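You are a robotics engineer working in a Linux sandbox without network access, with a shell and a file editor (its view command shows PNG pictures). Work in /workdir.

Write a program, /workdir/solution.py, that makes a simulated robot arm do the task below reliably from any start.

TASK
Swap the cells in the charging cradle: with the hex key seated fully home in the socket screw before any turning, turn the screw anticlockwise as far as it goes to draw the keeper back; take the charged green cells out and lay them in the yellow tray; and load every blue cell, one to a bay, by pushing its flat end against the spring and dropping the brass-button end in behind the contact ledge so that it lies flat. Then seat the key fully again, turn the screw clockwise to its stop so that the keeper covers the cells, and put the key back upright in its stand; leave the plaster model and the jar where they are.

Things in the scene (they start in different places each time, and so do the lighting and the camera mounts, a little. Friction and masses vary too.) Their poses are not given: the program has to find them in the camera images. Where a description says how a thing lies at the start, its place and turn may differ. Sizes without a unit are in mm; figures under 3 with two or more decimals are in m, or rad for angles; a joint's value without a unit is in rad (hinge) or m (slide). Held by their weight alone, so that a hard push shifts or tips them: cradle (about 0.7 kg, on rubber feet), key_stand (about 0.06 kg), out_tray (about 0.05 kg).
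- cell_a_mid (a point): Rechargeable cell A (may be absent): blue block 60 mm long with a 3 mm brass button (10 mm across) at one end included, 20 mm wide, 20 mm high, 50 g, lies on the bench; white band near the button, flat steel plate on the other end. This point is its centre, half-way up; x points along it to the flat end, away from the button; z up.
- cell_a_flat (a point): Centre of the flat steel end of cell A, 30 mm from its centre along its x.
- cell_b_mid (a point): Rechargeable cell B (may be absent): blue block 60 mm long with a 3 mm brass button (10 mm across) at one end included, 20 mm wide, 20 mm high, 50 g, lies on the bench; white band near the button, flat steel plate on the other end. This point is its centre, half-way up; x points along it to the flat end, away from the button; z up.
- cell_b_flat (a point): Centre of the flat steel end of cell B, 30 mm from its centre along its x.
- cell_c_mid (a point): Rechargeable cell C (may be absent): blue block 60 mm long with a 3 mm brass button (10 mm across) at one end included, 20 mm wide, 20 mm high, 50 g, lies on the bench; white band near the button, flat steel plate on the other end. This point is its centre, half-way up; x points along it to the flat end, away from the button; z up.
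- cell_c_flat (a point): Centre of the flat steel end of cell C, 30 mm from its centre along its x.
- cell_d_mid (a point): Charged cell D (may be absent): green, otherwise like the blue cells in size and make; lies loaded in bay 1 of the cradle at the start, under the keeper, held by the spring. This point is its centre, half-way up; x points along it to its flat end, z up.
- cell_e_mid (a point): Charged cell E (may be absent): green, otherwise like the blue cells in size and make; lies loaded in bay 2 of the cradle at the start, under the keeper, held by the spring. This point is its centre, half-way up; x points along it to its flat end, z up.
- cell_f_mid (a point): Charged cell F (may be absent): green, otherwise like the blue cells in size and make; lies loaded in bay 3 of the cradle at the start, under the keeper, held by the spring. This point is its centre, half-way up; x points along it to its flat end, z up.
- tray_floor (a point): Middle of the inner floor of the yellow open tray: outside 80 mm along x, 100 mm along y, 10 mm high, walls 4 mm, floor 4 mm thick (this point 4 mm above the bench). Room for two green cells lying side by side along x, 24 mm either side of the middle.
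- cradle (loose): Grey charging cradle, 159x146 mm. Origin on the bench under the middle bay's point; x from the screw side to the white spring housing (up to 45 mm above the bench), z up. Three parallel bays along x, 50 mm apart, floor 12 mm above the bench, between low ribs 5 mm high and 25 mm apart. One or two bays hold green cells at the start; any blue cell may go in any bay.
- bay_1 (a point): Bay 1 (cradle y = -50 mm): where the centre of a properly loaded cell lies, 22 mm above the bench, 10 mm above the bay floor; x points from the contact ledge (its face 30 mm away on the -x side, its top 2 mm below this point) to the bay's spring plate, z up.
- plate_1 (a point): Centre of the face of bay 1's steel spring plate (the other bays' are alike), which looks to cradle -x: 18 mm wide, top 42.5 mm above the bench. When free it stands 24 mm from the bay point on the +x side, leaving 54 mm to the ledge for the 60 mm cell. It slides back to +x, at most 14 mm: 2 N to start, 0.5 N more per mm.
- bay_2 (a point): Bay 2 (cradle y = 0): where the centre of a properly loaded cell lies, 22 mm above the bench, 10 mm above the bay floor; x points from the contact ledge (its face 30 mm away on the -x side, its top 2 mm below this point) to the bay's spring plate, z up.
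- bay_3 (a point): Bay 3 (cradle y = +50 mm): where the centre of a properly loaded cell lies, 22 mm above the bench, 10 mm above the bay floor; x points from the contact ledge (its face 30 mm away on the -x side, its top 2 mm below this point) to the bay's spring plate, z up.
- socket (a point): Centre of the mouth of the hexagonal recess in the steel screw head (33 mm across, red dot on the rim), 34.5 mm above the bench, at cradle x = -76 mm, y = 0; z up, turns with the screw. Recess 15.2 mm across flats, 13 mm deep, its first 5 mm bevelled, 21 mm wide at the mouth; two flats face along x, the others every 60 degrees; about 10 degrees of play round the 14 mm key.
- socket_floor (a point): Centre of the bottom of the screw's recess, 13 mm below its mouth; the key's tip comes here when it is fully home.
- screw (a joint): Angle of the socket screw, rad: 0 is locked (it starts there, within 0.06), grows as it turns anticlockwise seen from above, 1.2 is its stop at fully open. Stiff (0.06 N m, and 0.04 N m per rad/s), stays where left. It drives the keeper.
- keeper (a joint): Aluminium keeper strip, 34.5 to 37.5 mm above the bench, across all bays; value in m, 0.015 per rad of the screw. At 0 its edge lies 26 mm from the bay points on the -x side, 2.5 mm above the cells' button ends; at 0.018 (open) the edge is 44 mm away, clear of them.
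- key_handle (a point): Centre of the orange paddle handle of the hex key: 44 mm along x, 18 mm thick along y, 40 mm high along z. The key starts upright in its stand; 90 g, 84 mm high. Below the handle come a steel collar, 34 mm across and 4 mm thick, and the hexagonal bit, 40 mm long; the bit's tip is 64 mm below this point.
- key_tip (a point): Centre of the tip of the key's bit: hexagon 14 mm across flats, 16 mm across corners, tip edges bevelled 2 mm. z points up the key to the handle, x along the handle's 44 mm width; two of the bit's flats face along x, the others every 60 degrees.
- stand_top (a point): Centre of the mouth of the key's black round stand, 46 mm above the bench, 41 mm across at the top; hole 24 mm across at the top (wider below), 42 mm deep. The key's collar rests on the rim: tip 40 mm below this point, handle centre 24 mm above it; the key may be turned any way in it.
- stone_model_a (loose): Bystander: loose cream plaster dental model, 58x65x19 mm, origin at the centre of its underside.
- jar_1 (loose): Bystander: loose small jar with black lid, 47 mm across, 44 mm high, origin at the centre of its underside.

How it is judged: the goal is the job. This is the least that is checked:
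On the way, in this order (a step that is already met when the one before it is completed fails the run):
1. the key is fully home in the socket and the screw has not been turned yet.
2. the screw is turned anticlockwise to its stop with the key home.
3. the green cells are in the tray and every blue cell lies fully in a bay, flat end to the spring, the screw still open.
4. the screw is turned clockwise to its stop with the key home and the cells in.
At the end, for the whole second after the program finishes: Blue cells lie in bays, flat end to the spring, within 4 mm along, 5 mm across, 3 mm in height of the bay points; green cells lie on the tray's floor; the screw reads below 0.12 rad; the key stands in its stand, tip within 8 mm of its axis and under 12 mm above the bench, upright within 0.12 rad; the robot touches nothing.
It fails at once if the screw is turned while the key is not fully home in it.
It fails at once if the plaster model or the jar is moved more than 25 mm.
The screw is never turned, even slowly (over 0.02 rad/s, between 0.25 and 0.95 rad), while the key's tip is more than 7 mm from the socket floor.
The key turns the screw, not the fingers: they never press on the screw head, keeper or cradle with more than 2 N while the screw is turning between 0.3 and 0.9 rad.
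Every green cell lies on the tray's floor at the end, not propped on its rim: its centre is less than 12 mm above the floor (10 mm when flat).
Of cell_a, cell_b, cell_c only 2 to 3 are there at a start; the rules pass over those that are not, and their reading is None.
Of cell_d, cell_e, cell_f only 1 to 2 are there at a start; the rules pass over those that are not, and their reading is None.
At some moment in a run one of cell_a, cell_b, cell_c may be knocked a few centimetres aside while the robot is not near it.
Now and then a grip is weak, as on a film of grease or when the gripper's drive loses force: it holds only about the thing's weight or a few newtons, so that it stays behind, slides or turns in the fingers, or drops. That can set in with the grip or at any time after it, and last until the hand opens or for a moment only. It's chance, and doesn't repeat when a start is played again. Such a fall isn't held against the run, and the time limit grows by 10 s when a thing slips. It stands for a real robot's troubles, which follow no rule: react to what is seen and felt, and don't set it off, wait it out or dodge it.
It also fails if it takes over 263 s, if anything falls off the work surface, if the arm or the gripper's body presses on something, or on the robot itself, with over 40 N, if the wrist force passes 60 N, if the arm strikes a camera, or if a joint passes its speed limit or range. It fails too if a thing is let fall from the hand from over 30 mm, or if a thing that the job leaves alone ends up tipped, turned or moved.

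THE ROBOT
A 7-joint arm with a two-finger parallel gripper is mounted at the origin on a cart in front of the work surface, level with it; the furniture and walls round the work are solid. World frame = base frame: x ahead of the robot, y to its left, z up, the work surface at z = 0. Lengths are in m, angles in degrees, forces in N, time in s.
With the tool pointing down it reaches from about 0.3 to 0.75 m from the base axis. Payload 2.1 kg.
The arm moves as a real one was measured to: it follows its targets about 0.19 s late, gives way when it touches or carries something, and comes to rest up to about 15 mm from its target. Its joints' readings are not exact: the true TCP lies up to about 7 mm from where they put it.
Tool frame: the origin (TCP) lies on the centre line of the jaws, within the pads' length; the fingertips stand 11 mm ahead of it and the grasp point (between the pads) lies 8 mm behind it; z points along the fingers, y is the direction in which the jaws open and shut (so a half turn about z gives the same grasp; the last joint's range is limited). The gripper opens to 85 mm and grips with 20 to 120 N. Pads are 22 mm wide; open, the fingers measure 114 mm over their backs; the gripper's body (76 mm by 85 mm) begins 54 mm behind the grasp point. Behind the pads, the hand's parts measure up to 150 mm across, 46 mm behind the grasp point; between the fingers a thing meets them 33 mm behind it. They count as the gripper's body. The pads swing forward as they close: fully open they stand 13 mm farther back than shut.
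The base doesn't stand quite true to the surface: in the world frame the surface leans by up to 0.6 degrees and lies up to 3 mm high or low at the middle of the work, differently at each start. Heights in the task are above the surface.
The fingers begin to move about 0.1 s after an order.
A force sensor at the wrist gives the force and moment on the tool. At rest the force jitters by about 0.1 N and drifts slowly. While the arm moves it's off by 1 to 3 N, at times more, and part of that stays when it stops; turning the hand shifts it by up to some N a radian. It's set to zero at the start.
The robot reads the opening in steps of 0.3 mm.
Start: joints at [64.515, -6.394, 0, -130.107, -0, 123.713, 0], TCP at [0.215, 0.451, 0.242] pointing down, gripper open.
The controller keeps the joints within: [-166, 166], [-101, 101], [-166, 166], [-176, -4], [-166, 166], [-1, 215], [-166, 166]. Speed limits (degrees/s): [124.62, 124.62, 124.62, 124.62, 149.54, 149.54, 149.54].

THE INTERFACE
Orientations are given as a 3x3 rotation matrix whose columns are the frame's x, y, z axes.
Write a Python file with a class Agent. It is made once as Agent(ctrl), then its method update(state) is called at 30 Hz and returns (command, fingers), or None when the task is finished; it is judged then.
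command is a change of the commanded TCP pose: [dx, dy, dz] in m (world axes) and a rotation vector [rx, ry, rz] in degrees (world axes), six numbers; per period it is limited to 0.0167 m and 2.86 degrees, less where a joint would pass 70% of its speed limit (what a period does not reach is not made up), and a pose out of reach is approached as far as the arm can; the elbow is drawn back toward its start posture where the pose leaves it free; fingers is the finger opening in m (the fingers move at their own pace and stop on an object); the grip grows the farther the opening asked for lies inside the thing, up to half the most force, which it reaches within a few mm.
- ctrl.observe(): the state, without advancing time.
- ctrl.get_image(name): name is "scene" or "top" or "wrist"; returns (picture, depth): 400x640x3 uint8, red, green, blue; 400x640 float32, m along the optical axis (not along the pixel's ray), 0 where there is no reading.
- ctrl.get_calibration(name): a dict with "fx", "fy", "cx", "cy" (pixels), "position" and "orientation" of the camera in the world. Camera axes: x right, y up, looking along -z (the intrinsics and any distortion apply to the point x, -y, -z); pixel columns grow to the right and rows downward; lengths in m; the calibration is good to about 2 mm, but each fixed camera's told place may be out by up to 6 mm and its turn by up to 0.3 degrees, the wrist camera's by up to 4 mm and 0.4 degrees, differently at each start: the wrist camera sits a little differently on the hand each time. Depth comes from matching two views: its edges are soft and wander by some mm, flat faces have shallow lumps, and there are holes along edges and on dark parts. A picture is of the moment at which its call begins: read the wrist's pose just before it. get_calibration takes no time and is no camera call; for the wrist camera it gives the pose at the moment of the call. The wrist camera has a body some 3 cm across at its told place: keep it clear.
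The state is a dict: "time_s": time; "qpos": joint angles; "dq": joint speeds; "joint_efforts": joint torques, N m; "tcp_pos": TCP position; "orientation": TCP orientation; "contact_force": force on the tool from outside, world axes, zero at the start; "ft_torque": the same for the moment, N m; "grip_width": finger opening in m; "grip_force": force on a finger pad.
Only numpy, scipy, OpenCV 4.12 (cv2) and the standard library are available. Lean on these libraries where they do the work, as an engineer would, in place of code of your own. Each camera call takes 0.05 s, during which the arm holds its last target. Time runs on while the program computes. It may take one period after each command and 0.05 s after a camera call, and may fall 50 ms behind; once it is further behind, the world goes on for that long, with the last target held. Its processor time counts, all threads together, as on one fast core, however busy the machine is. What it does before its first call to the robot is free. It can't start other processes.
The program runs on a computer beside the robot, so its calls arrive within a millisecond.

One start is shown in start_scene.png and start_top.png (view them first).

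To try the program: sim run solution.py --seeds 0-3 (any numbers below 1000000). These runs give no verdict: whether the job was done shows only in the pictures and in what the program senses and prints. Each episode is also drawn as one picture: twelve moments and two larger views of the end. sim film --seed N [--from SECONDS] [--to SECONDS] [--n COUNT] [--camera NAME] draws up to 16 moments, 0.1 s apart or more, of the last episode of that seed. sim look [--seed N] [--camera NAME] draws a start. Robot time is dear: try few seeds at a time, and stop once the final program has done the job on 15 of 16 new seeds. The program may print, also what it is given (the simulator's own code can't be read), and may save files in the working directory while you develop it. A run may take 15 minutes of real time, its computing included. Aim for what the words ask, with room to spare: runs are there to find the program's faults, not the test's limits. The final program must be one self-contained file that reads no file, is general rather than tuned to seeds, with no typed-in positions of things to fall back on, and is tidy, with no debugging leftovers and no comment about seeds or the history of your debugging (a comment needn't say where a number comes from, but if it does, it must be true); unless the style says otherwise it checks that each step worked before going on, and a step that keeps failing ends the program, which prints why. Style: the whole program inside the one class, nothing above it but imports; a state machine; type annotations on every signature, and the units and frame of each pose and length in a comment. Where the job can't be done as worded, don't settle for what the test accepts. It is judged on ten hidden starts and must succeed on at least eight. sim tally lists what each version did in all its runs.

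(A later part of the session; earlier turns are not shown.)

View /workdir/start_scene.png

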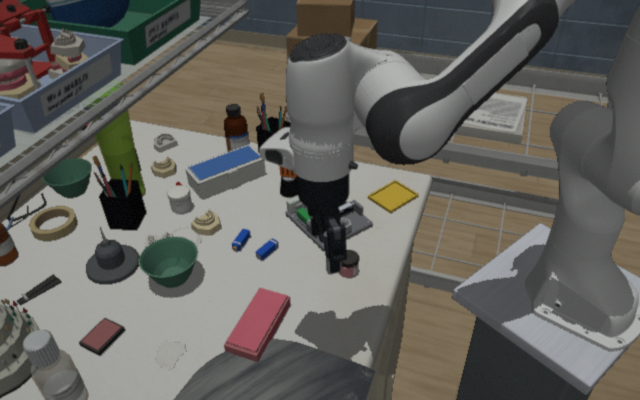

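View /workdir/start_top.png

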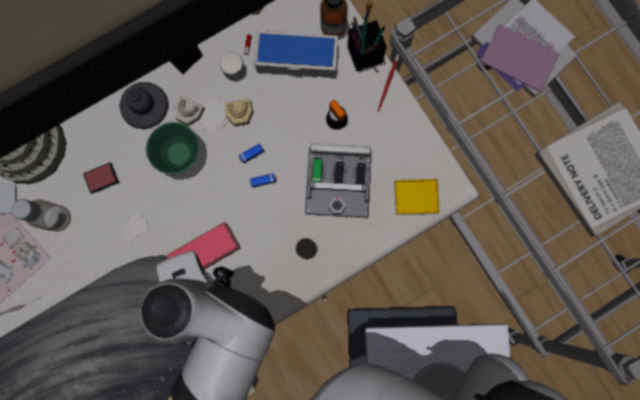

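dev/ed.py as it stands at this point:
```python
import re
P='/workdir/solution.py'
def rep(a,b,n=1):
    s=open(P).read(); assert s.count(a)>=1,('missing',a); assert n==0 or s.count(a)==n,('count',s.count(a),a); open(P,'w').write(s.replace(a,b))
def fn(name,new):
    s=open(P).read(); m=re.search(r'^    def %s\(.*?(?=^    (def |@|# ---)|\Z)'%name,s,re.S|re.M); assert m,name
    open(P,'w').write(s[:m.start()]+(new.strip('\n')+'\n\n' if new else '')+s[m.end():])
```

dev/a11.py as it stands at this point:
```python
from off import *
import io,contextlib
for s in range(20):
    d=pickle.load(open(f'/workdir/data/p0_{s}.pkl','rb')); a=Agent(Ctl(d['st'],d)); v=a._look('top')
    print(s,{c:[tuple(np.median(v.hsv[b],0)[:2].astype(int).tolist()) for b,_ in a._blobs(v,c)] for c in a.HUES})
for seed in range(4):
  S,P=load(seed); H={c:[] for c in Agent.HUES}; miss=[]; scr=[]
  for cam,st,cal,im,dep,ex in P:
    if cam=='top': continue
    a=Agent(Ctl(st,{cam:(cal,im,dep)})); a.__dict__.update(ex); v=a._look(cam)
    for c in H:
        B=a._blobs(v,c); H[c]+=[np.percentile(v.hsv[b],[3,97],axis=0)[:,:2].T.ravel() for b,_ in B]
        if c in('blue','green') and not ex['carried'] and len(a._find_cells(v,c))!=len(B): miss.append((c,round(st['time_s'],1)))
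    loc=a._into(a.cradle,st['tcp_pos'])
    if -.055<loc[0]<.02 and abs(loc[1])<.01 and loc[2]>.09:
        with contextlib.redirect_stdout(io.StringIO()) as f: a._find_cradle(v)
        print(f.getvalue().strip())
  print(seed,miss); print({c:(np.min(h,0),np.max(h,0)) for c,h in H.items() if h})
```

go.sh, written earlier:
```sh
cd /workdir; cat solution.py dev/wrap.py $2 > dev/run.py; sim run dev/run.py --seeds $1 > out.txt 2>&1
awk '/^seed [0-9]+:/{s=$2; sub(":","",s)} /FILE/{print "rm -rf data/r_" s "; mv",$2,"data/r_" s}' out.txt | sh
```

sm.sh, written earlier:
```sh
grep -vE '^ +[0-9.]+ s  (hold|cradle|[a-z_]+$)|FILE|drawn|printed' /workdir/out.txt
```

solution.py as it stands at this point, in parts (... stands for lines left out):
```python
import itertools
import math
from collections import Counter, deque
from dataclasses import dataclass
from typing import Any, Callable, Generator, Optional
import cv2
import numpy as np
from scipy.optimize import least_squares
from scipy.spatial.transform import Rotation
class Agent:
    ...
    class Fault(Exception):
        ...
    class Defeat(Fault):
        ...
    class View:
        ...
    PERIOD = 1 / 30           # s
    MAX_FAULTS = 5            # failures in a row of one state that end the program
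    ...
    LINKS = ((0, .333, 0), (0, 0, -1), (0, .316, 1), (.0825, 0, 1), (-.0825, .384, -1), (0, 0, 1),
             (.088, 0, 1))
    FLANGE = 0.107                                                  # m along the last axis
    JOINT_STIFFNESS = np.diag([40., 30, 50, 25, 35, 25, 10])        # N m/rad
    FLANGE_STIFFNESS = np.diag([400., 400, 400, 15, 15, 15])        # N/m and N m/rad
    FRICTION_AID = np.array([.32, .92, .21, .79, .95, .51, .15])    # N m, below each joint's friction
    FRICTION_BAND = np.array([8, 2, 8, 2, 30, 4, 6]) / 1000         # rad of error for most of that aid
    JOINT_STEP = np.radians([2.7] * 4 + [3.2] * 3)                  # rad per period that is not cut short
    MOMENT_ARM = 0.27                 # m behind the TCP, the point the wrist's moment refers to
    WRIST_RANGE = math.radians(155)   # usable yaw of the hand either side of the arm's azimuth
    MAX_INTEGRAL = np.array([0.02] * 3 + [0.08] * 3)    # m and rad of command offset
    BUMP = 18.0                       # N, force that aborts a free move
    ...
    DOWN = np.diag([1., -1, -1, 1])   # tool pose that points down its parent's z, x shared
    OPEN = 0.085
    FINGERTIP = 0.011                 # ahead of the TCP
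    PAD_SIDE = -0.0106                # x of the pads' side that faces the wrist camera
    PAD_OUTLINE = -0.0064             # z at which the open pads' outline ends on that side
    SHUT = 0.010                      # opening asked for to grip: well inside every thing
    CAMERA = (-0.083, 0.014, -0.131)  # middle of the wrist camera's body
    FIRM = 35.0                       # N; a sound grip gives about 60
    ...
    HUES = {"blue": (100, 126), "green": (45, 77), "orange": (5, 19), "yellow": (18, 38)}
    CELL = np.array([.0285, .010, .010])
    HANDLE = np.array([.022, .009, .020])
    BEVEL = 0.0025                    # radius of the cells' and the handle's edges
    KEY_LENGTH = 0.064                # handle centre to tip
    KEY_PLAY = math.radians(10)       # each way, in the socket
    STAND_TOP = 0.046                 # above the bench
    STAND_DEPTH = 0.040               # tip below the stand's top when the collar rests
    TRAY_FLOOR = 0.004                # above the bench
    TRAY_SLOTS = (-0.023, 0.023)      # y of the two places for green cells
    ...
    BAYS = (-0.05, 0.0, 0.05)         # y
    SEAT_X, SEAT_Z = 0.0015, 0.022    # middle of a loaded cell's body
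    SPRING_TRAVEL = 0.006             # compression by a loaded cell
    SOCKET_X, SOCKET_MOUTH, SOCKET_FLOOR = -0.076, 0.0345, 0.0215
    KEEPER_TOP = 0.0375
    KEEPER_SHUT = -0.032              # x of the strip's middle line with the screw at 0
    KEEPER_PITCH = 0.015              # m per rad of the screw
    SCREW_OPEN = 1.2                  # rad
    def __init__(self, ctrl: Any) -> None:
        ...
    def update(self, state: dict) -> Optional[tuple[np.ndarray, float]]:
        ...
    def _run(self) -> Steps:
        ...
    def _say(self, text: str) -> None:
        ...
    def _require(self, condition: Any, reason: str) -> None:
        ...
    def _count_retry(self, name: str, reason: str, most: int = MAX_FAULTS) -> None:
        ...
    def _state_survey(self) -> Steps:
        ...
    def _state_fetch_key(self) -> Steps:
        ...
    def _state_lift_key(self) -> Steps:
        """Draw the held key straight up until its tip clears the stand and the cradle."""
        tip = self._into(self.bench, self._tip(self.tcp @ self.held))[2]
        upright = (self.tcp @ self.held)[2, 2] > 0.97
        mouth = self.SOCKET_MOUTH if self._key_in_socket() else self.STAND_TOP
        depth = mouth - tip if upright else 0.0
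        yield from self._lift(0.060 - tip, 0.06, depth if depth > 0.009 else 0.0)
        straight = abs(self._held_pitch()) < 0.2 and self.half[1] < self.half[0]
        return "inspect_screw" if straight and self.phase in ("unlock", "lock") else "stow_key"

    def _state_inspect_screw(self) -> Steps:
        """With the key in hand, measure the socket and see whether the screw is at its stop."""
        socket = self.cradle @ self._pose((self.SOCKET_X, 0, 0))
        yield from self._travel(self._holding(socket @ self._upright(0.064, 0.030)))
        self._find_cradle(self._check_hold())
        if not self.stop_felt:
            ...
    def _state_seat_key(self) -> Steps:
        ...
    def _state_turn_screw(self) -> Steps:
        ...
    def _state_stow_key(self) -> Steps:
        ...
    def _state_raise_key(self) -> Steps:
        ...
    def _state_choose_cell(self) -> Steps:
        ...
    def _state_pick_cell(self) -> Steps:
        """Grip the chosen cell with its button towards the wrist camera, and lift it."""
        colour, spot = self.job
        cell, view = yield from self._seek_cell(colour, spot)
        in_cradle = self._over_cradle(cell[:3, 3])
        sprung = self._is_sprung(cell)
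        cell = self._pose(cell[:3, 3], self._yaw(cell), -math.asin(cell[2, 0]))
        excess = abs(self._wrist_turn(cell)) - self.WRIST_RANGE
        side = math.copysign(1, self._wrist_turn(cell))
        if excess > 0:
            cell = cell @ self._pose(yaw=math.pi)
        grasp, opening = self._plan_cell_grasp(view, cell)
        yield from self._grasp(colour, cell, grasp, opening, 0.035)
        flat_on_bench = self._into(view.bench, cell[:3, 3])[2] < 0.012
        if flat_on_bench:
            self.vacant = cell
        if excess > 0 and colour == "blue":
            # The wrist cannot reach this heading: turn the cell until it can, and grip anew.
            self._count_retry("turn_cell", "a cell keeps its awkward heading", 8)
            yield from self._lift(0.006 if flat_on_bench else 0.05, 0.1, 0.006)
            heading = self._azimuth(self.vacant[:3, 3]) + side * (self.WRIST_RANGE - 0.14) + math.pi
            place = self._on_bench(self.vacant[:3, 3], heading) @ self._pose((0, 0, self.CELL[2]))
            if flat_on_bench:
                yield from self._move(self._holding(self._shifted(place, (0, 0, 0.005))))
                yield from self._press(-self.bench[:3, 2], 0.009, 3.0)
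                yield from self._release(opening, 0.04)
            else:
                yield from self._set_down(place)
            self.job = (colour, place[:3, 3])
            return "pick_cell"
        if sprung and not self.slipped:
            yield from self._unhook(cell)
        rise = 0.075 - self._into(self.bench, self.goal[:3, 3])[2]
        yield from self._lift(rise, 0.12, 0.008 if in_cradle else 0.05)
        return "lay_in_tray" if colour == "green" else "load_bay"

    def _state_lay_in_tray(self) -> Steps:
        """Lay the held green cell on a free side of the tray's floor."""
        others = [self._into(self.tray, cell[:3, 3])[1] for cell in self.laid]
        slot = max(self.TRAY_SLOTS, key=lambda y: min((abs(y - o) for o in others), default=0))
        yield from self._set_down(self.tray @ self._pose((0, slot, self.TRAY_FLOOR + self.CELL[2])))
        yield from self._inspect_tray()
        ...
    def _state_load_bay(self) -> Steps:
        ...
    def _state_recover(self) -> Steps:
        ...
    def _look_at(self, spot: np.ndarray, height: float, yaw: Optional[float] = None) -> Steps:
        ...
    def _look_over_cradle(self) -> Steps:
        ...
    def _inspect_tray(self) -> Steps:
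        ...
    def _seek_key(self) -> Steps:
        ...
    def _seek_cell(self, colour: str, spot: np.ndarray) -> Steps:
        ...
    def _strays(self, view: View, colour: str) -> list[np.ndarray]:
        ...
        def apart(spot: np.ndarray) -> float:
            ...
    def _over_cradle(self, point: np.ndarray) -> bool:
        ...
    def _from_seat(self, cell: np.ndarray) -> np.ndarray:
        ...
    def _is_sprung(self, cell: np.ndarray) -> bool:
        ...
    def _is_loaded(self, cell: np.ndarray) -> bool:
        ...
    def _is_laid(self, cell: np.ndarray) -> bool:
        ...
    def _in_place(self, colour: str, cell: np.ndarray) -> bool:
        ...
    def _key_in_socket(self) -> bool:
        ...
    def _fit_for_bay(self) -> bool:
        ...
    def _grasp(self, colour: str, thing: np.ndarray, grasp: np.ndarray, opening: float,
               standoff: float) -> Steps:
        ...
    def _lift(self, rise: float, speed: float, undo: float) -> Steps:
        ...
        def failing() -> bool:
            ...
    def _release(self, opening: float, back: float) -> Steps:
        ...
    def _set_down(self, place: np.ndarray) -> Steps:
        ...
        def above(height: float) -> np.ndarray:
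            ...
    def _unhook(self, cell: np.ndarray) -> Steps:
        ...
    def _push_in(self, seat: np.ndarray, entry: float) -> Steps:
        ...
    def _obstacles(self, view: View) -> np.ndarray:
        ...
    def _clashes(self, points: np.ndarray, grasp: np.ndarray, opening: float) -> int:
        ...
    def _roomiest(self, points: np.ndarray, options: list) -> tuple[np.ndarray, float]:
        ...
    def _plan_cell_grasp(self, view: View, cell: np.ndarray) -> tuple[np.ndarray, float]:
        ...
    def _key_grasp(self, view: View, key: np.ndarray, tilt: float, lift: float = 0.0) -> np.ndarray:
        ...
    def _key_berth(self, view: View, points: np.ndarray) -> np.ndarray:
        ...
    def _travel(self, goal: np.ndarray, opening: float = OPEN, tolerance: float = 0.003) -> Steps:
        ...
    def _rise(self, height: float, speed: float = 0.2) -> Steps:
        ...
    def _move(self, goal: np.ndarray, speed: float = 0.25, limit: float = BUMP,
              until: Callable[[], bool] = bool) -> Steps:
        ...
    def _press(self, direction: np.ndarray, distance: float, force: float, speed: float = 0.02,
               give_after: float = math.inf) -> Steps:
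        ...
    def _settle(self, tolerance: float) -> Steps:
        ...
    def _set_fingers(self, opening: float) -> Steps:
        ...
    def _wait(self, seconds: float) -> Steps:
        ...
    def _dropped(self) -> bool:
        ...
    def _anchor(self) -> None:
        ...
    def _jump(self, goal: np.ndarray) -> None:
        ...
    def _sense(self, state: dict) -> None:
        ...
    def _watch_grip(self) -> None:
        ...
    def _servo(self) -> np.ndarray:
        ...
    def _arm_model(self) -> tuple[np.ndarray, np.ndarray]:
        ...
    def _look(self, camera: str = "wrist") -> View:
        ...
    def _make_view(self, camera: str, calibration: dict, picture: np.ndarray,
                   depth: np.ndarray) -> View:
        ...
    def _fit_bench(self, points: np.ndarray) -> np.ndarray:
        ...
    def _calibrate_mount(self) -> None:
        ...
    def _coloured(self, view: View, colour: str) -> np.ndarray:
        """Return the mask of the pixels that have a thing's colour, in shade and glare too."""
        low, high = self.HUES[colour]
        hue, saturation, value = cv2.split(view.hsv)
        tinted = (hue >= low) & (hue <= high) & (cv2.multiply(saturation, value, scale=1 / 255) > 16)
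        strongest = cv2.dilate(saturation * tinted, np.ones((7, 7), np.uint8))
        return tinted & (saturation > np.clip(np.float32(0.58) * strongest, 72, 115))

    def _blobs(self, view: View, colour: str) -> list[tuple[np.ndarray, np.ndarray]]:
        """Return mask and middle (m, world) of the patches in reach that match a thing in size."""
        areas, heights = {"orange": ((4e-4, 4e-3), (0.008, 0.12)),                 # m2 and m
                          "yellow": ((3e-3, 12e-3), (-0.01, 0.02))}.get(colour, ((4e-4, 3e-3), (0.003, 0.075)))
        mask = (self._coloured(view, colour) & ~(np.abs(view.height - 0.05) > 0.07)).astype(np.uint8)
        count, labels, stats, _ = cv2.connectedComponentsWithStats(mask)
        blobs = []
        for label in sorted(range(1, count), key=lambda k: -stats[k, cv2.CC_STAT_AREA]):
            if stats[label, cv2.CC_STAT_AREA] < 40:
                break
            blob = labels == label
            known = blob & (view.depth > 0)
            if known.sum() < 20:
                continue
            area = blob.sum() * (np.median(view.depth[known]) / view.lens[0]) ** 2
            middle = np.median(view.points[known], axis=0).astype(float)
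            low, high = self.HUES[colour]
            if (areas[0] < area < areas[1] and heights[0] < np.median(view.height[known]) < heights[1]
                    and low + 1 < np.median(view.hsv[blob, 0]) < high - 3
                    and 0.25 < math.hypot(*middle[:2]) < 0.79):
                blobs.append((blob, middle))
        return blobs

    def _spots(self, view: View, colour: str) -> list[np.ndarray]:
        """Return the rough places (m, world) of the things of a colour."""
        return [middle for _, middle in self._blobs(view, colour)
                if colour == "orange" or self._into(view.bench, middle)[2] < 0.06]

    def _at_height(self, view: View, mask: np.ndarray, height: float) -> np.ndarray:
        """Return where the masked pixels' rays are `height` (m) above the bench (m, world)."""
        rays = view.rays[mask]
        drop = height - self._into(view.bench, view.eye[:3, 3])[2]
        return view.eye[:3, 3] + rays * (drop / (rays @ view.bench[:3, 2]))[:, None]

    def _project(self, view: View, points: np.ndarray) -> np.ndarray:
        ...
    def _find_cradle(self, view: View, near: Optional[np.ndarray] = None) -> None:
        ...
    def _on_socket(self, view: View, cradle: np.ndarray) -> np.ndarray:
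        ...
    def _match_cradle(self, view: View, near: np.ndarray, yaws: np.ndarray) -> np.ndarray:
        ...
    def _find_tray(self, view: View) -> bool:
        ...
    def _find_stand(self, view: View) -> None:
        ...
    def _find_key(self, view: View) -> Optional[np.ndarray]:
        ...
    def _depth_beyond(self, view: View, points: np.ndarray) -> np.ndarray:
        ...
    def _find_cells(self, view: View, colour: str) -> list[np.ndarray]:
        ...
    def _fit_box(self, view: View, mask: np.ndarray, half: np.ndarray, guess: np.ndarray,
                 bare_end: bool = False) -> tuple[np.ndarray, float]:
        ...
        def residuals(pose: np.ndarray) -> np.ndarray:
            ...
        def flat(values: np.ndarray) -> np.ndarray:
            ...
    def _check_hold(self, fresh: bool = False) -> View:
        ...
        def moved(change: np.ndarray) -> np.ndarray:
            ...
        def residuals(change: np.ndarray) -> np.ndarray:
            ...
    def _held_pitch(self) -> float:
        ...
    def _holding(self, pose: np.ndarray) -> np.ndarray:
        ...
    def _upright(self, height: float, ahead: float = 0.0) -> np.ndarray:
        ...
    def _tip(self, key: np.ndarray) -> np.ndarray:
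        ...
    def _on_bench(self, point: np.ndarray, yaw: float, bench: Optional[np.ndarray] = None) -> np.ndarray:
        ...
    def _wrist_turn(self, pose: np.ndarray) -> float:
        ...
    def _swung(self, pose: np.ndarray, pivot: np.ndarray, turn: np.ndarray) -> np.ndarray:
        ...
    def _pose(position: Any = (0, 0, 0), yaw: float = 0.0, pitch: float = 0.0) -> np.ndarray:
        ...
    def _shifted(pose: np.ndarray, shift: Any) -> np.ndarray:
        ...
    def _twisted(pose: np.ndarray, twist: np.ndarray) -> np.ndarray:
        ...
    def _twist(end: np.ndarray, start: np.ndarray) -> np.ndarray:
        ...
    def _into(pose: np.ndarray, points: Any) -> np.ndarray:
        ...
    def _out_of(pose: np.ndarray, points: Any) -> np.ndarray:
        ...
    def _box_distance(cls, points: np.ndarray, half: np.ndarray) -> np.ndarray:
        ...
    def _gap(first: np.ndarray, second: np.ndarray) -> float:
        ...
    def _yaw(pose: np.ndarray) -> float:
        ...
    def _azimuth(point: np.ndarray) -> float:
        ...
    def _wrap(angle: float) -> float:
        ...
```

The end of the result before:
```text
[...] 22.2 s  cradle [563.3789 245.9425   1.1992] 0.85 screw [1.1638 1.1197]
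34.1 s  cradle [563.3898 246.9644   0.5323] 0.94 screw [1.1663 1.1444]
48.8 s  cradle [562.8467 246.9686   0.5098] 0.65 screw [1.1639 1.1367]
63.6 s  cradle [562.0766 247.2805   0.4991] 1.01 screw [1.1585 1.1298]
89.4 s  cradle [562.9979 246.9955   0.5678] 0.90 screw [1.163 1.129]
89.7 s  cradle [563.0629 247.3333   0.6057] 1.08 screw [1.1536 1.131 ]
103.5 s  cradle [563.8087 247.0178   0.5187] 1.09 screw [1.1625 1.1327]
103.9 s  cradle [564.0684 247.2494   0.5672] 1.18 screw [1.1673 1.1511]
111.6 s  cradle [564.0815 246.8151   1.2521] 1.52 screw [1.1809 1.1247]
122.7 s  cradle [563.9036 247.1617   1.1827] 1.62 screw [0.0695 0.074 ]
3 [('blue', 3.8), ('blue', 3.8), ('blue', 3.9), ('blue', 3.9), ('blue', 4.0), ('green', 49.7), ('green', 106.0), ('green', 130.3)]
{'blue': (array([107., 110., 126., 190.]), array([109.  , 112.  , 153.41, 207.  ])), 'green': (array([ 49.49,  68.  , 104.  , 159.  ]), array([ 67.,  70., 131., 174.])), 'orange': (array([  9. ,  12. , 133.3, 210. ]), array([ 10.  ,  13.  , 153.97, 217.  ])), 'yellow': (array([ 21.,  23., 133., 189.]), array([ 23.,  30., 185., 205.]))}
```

```bash
cd /workdir/dev; cat > e12.py <<'E'
from ed import *
fn('_blobs','''
    def _blobs(self, view: View, colour: str) -> list[tuple[np.ndarray, np.ndarray]]:
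        """Return mask and middle (m, world) of the patches within reach that could be the thing of
        a colour, the largest first."""
        (least, most), (lowest, highest), palest = self.PATCHES[colour]
        low, high = self.HUES[colour]
        mask = self._coloured(view, colour) & ~(np.abs(view.height - 0.05) > 0.07)
        count, labels, stats, _ = cv2.connectedComponentsWithStats(mask.astype(np.uint8))
        blobs = []
        for label in sorted(range(1, count), key=lambda k: -stats[k, cv2.CC_STAT_AREA]):
            if stats[label, cv2.CC_STAT_AREA] < 40:
                break
            blob = labels == label
            known = blob & (view.depth > 0)
            if known.sum() < 20:
                continue
            area = blob.sum() * (np.median(view.depth[known]) / view.lens[0]) ** 2
            middle = np.median(view.points[known], axis=0).astype(float)
            hue, saturation, _ = np.median(view.hsv[blob], axis=0)
            if (least < area < most and lowest < np.median(view.height[known]) < highest
                    and low + 1 < hue < high - 3 and saturation > palest
                    and 0.25 < math.hypot(*middle[:2]) < 0.79):
                blobs.append((blob, middle))
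        return blobs
''')
fn('_spots','''
    def _spots(self, view: View, colour: str) -> list[np.ndarray]:
        """Return the rough places (m, world) of the things of a colour."""
        return [middle for _, middle in self._blobs(view, colour) if colour != "blue"
                or self._into(view.bench, middle)[2] < 0.03 or self._over_cradle(middle)]
''')
rep('''    CELL = np''','''    PATCHES = {"blue": ((4e-4, 3e-3), (0.003, 0.075), 85),      # seen area (m2), height (m) and
               "green": ((4e-4, 3e-3), (0.003, 0.075), 85),     # least saturation
               "orange": ((4e-4, 4e-3), (0.008, 0.12), 110),
               "yellow": ((3e-3, 12e-3), (-0.01, 0.015), 120)}
    CELL = np''')
E
python3 e12.py; python3 a11.py | head -20 | grep -E '^(5|7|8|17) '
cat > inj.py <<'E'

import random as _r
_B2=Agent
class Agent(_B2):
    def __init__(s,ctrl):
        super().__init__(ctrl); s._todo=dict(PLAN); s._cur=None; s._t0=0; s._open=0
    def _say(s,t):
        if t.replace('_','').isalpha(): s._cur=t; s._t0=s.state['time_s']
        super()._say(t)
    def update(s,st):
        r=super().update(st)
        if r is None: return r
        if s._cur in s._todo and s.carried and st['time_s']-s._t0>s._todo[s._cur]:
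            del s._todo[s._cur]; s._open=5; s._say('INJECT DROP at %s'%(s._into(s.cradle,st['tcp_pos'])*1e3)); s._gw0=st['grip_width']
        if s._open: s._open-=1; return r[0],s._gw0+.005
        return r
PLAN={_r.choice(['inspect_screw','stow_key']):_r.uniform(.4,1.4),'lay_in_tray':_r.uniform(.2,1.2),'load_bay':_r.uniform(.5,2.5)}
E
time sh go.sh 1-4 dev/inj.py; sh sm.sh
```

```text
5 {'blue': [(109, 204), (108, 200), (109, 200)], 'green': [(64, 189)], 'orange': [(12, 245)], 'yellow': [(29, 233)]}
7 {'blue': [(109, 171), (110, 215), (110, 212)], 'green': [(67, 202), (67, 202)], 'orange': [(12, 246)], 'yellow': [(29, 254)]}
8 {'blue': [(109, 196), (109, 200)], 'green': [(65, 197)], 'orange': [(13, 248)], 'yellow': [(29, 251)]}
17 {'blue': [(112, 174), (112, 174)], 'green': [(65, 160)], 'orange': [(9, 202)], 'yellow': [(27, 227)]}
seed 1: ran (36.32 s, 0.22 s of it while the program computed)
  peaks (forces smoothed over 0.04 s; joint_speed as a share of its limit): {'wrist_N': 6.63, 'joint_speed': 0.45}
       8.5 s  WEAK True 31.7 w 17.7
       9.1 s  WEAK False 13.0 w 17.7
      10.3 s  lift_key failed: the grip is weak
      22.2 s  tip [0.38 0.44 0.54] mm
      26.3 s  turned 87.8 of 78.3 degrees, ending at 0.073 + 0.055 N m give [-6.55 -1.08 -0.06]
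      30.5 s  INJECT DROP at [  3.46 -22.73 128.3 ]
      31.7 s  the held thing has moved in the fingers
      31.7 s  stow_key failed: the stand's rim is not clear in the view
      31.8 s  the held thing has moved in the fingers
      33.3 s  stow_key failed: the stand's rim is not clear in the view
      33.9 s  stow_key failed: the stand's rim is not clear in the view
      34.6 s  stow_key failed: the stand's rim is not clear in the view
      35.0 s  the held thing has moved in the fingers
      35.0 s  stow_key failed: the stand's rim is not clear in the view
      35.0 s  giving up, because stow_key keeps failing: the stand's rim is not clear in the view
seed 2: ran (31.22 s, 0.17 s of it while the program computed)
  peaks (forces smoothed over 0.04 s; joint_speed as a share of its limit): {'wrist_N': 7.85, 'joint_speed': 0.48}
      17.0 s  tip [ 0.58 -0.21  0.59] mm
      21.2 s  turned 86.9 of 74.9 degrees, ending at 0.073 + 0.049 N m give [1.15 3.   0.05]
      25.3 s  INJECT DROP at [ -4.08   7.99 129.55]
      26.4 s  the held thing has moved in the fingers
      26.4 s  stow_key failed: the stand's rim is not clear in the view
      28.5 s  stow_key failed: the stand's rim is not clear in the view
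      29.0 s  stow_key failed: the stand's rim is not clear in the view
      29.4 s  stow_key failed: the stand's rim is not clear in the view
      29.9 s  stow_key failed: the stand's rim is not clear in the view
      29.9 s  giving up, because stow_key keeps failing: the stand's rim is not clear in the view
seed 3: ran (42.8 s, 0.97 s of it while the program computed)
  peaks (forces smoothed over 0.04 s; joint_speed as a share of its limit): {'wrist_N': 6.66, 'joint_speed': 0.41}
      14.6 s  tip [0.45 0.41 0.17] mm
      18.6 s  turned 85.5 of 75.2 degrees, ending at 0.069 + 0.046 N m give [-2.16 -3.01 -0.06]
      23.1 s  INJECT DROP at [ 41.98 -53.25 128.27]
      23.4 s  stow_key failed: the thing left the fingers
      28.6 s  raise_key failed: there is no bare bench to lay the key on
      31.8 s  raise_key failed: there is no bare bench to lay the key on
      35.0 s  raise_key failed: there is no bare bench to lay the key on
      38.1 s  raise_key failed: there is no bare bench to lay the key on
      41.4 s  raise_key failed: there is no bare bench to lay the key on
      41.4 s  giving up, because raise_key keeps failing: there is no bare bench to lay the key on
seed 4: ran (96.32 s, 0.98 s of it while the program computed)
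  peaks (forces smoothed over 0.04 s; joint_speed as a share of its limit): {'wrist_N': 5.08, 'joint_speed': 0.52}
      10.4 s  INJECT DROP at [109.74  83.83 116.28]
      10.8 s  inspect_screw failed: the thing left the fingers
      88.9 s  raise_key failed: the grip is weak
      94.9 s  raise_key failed: the fallen key stays out of the hand's reach
      94.9 s  giving up, because raise_key keeps failing: the fallen key stays out of the hand's reach
4 run

real	4m13.044s
user	0m0.068s
sys	0m0.039s
```

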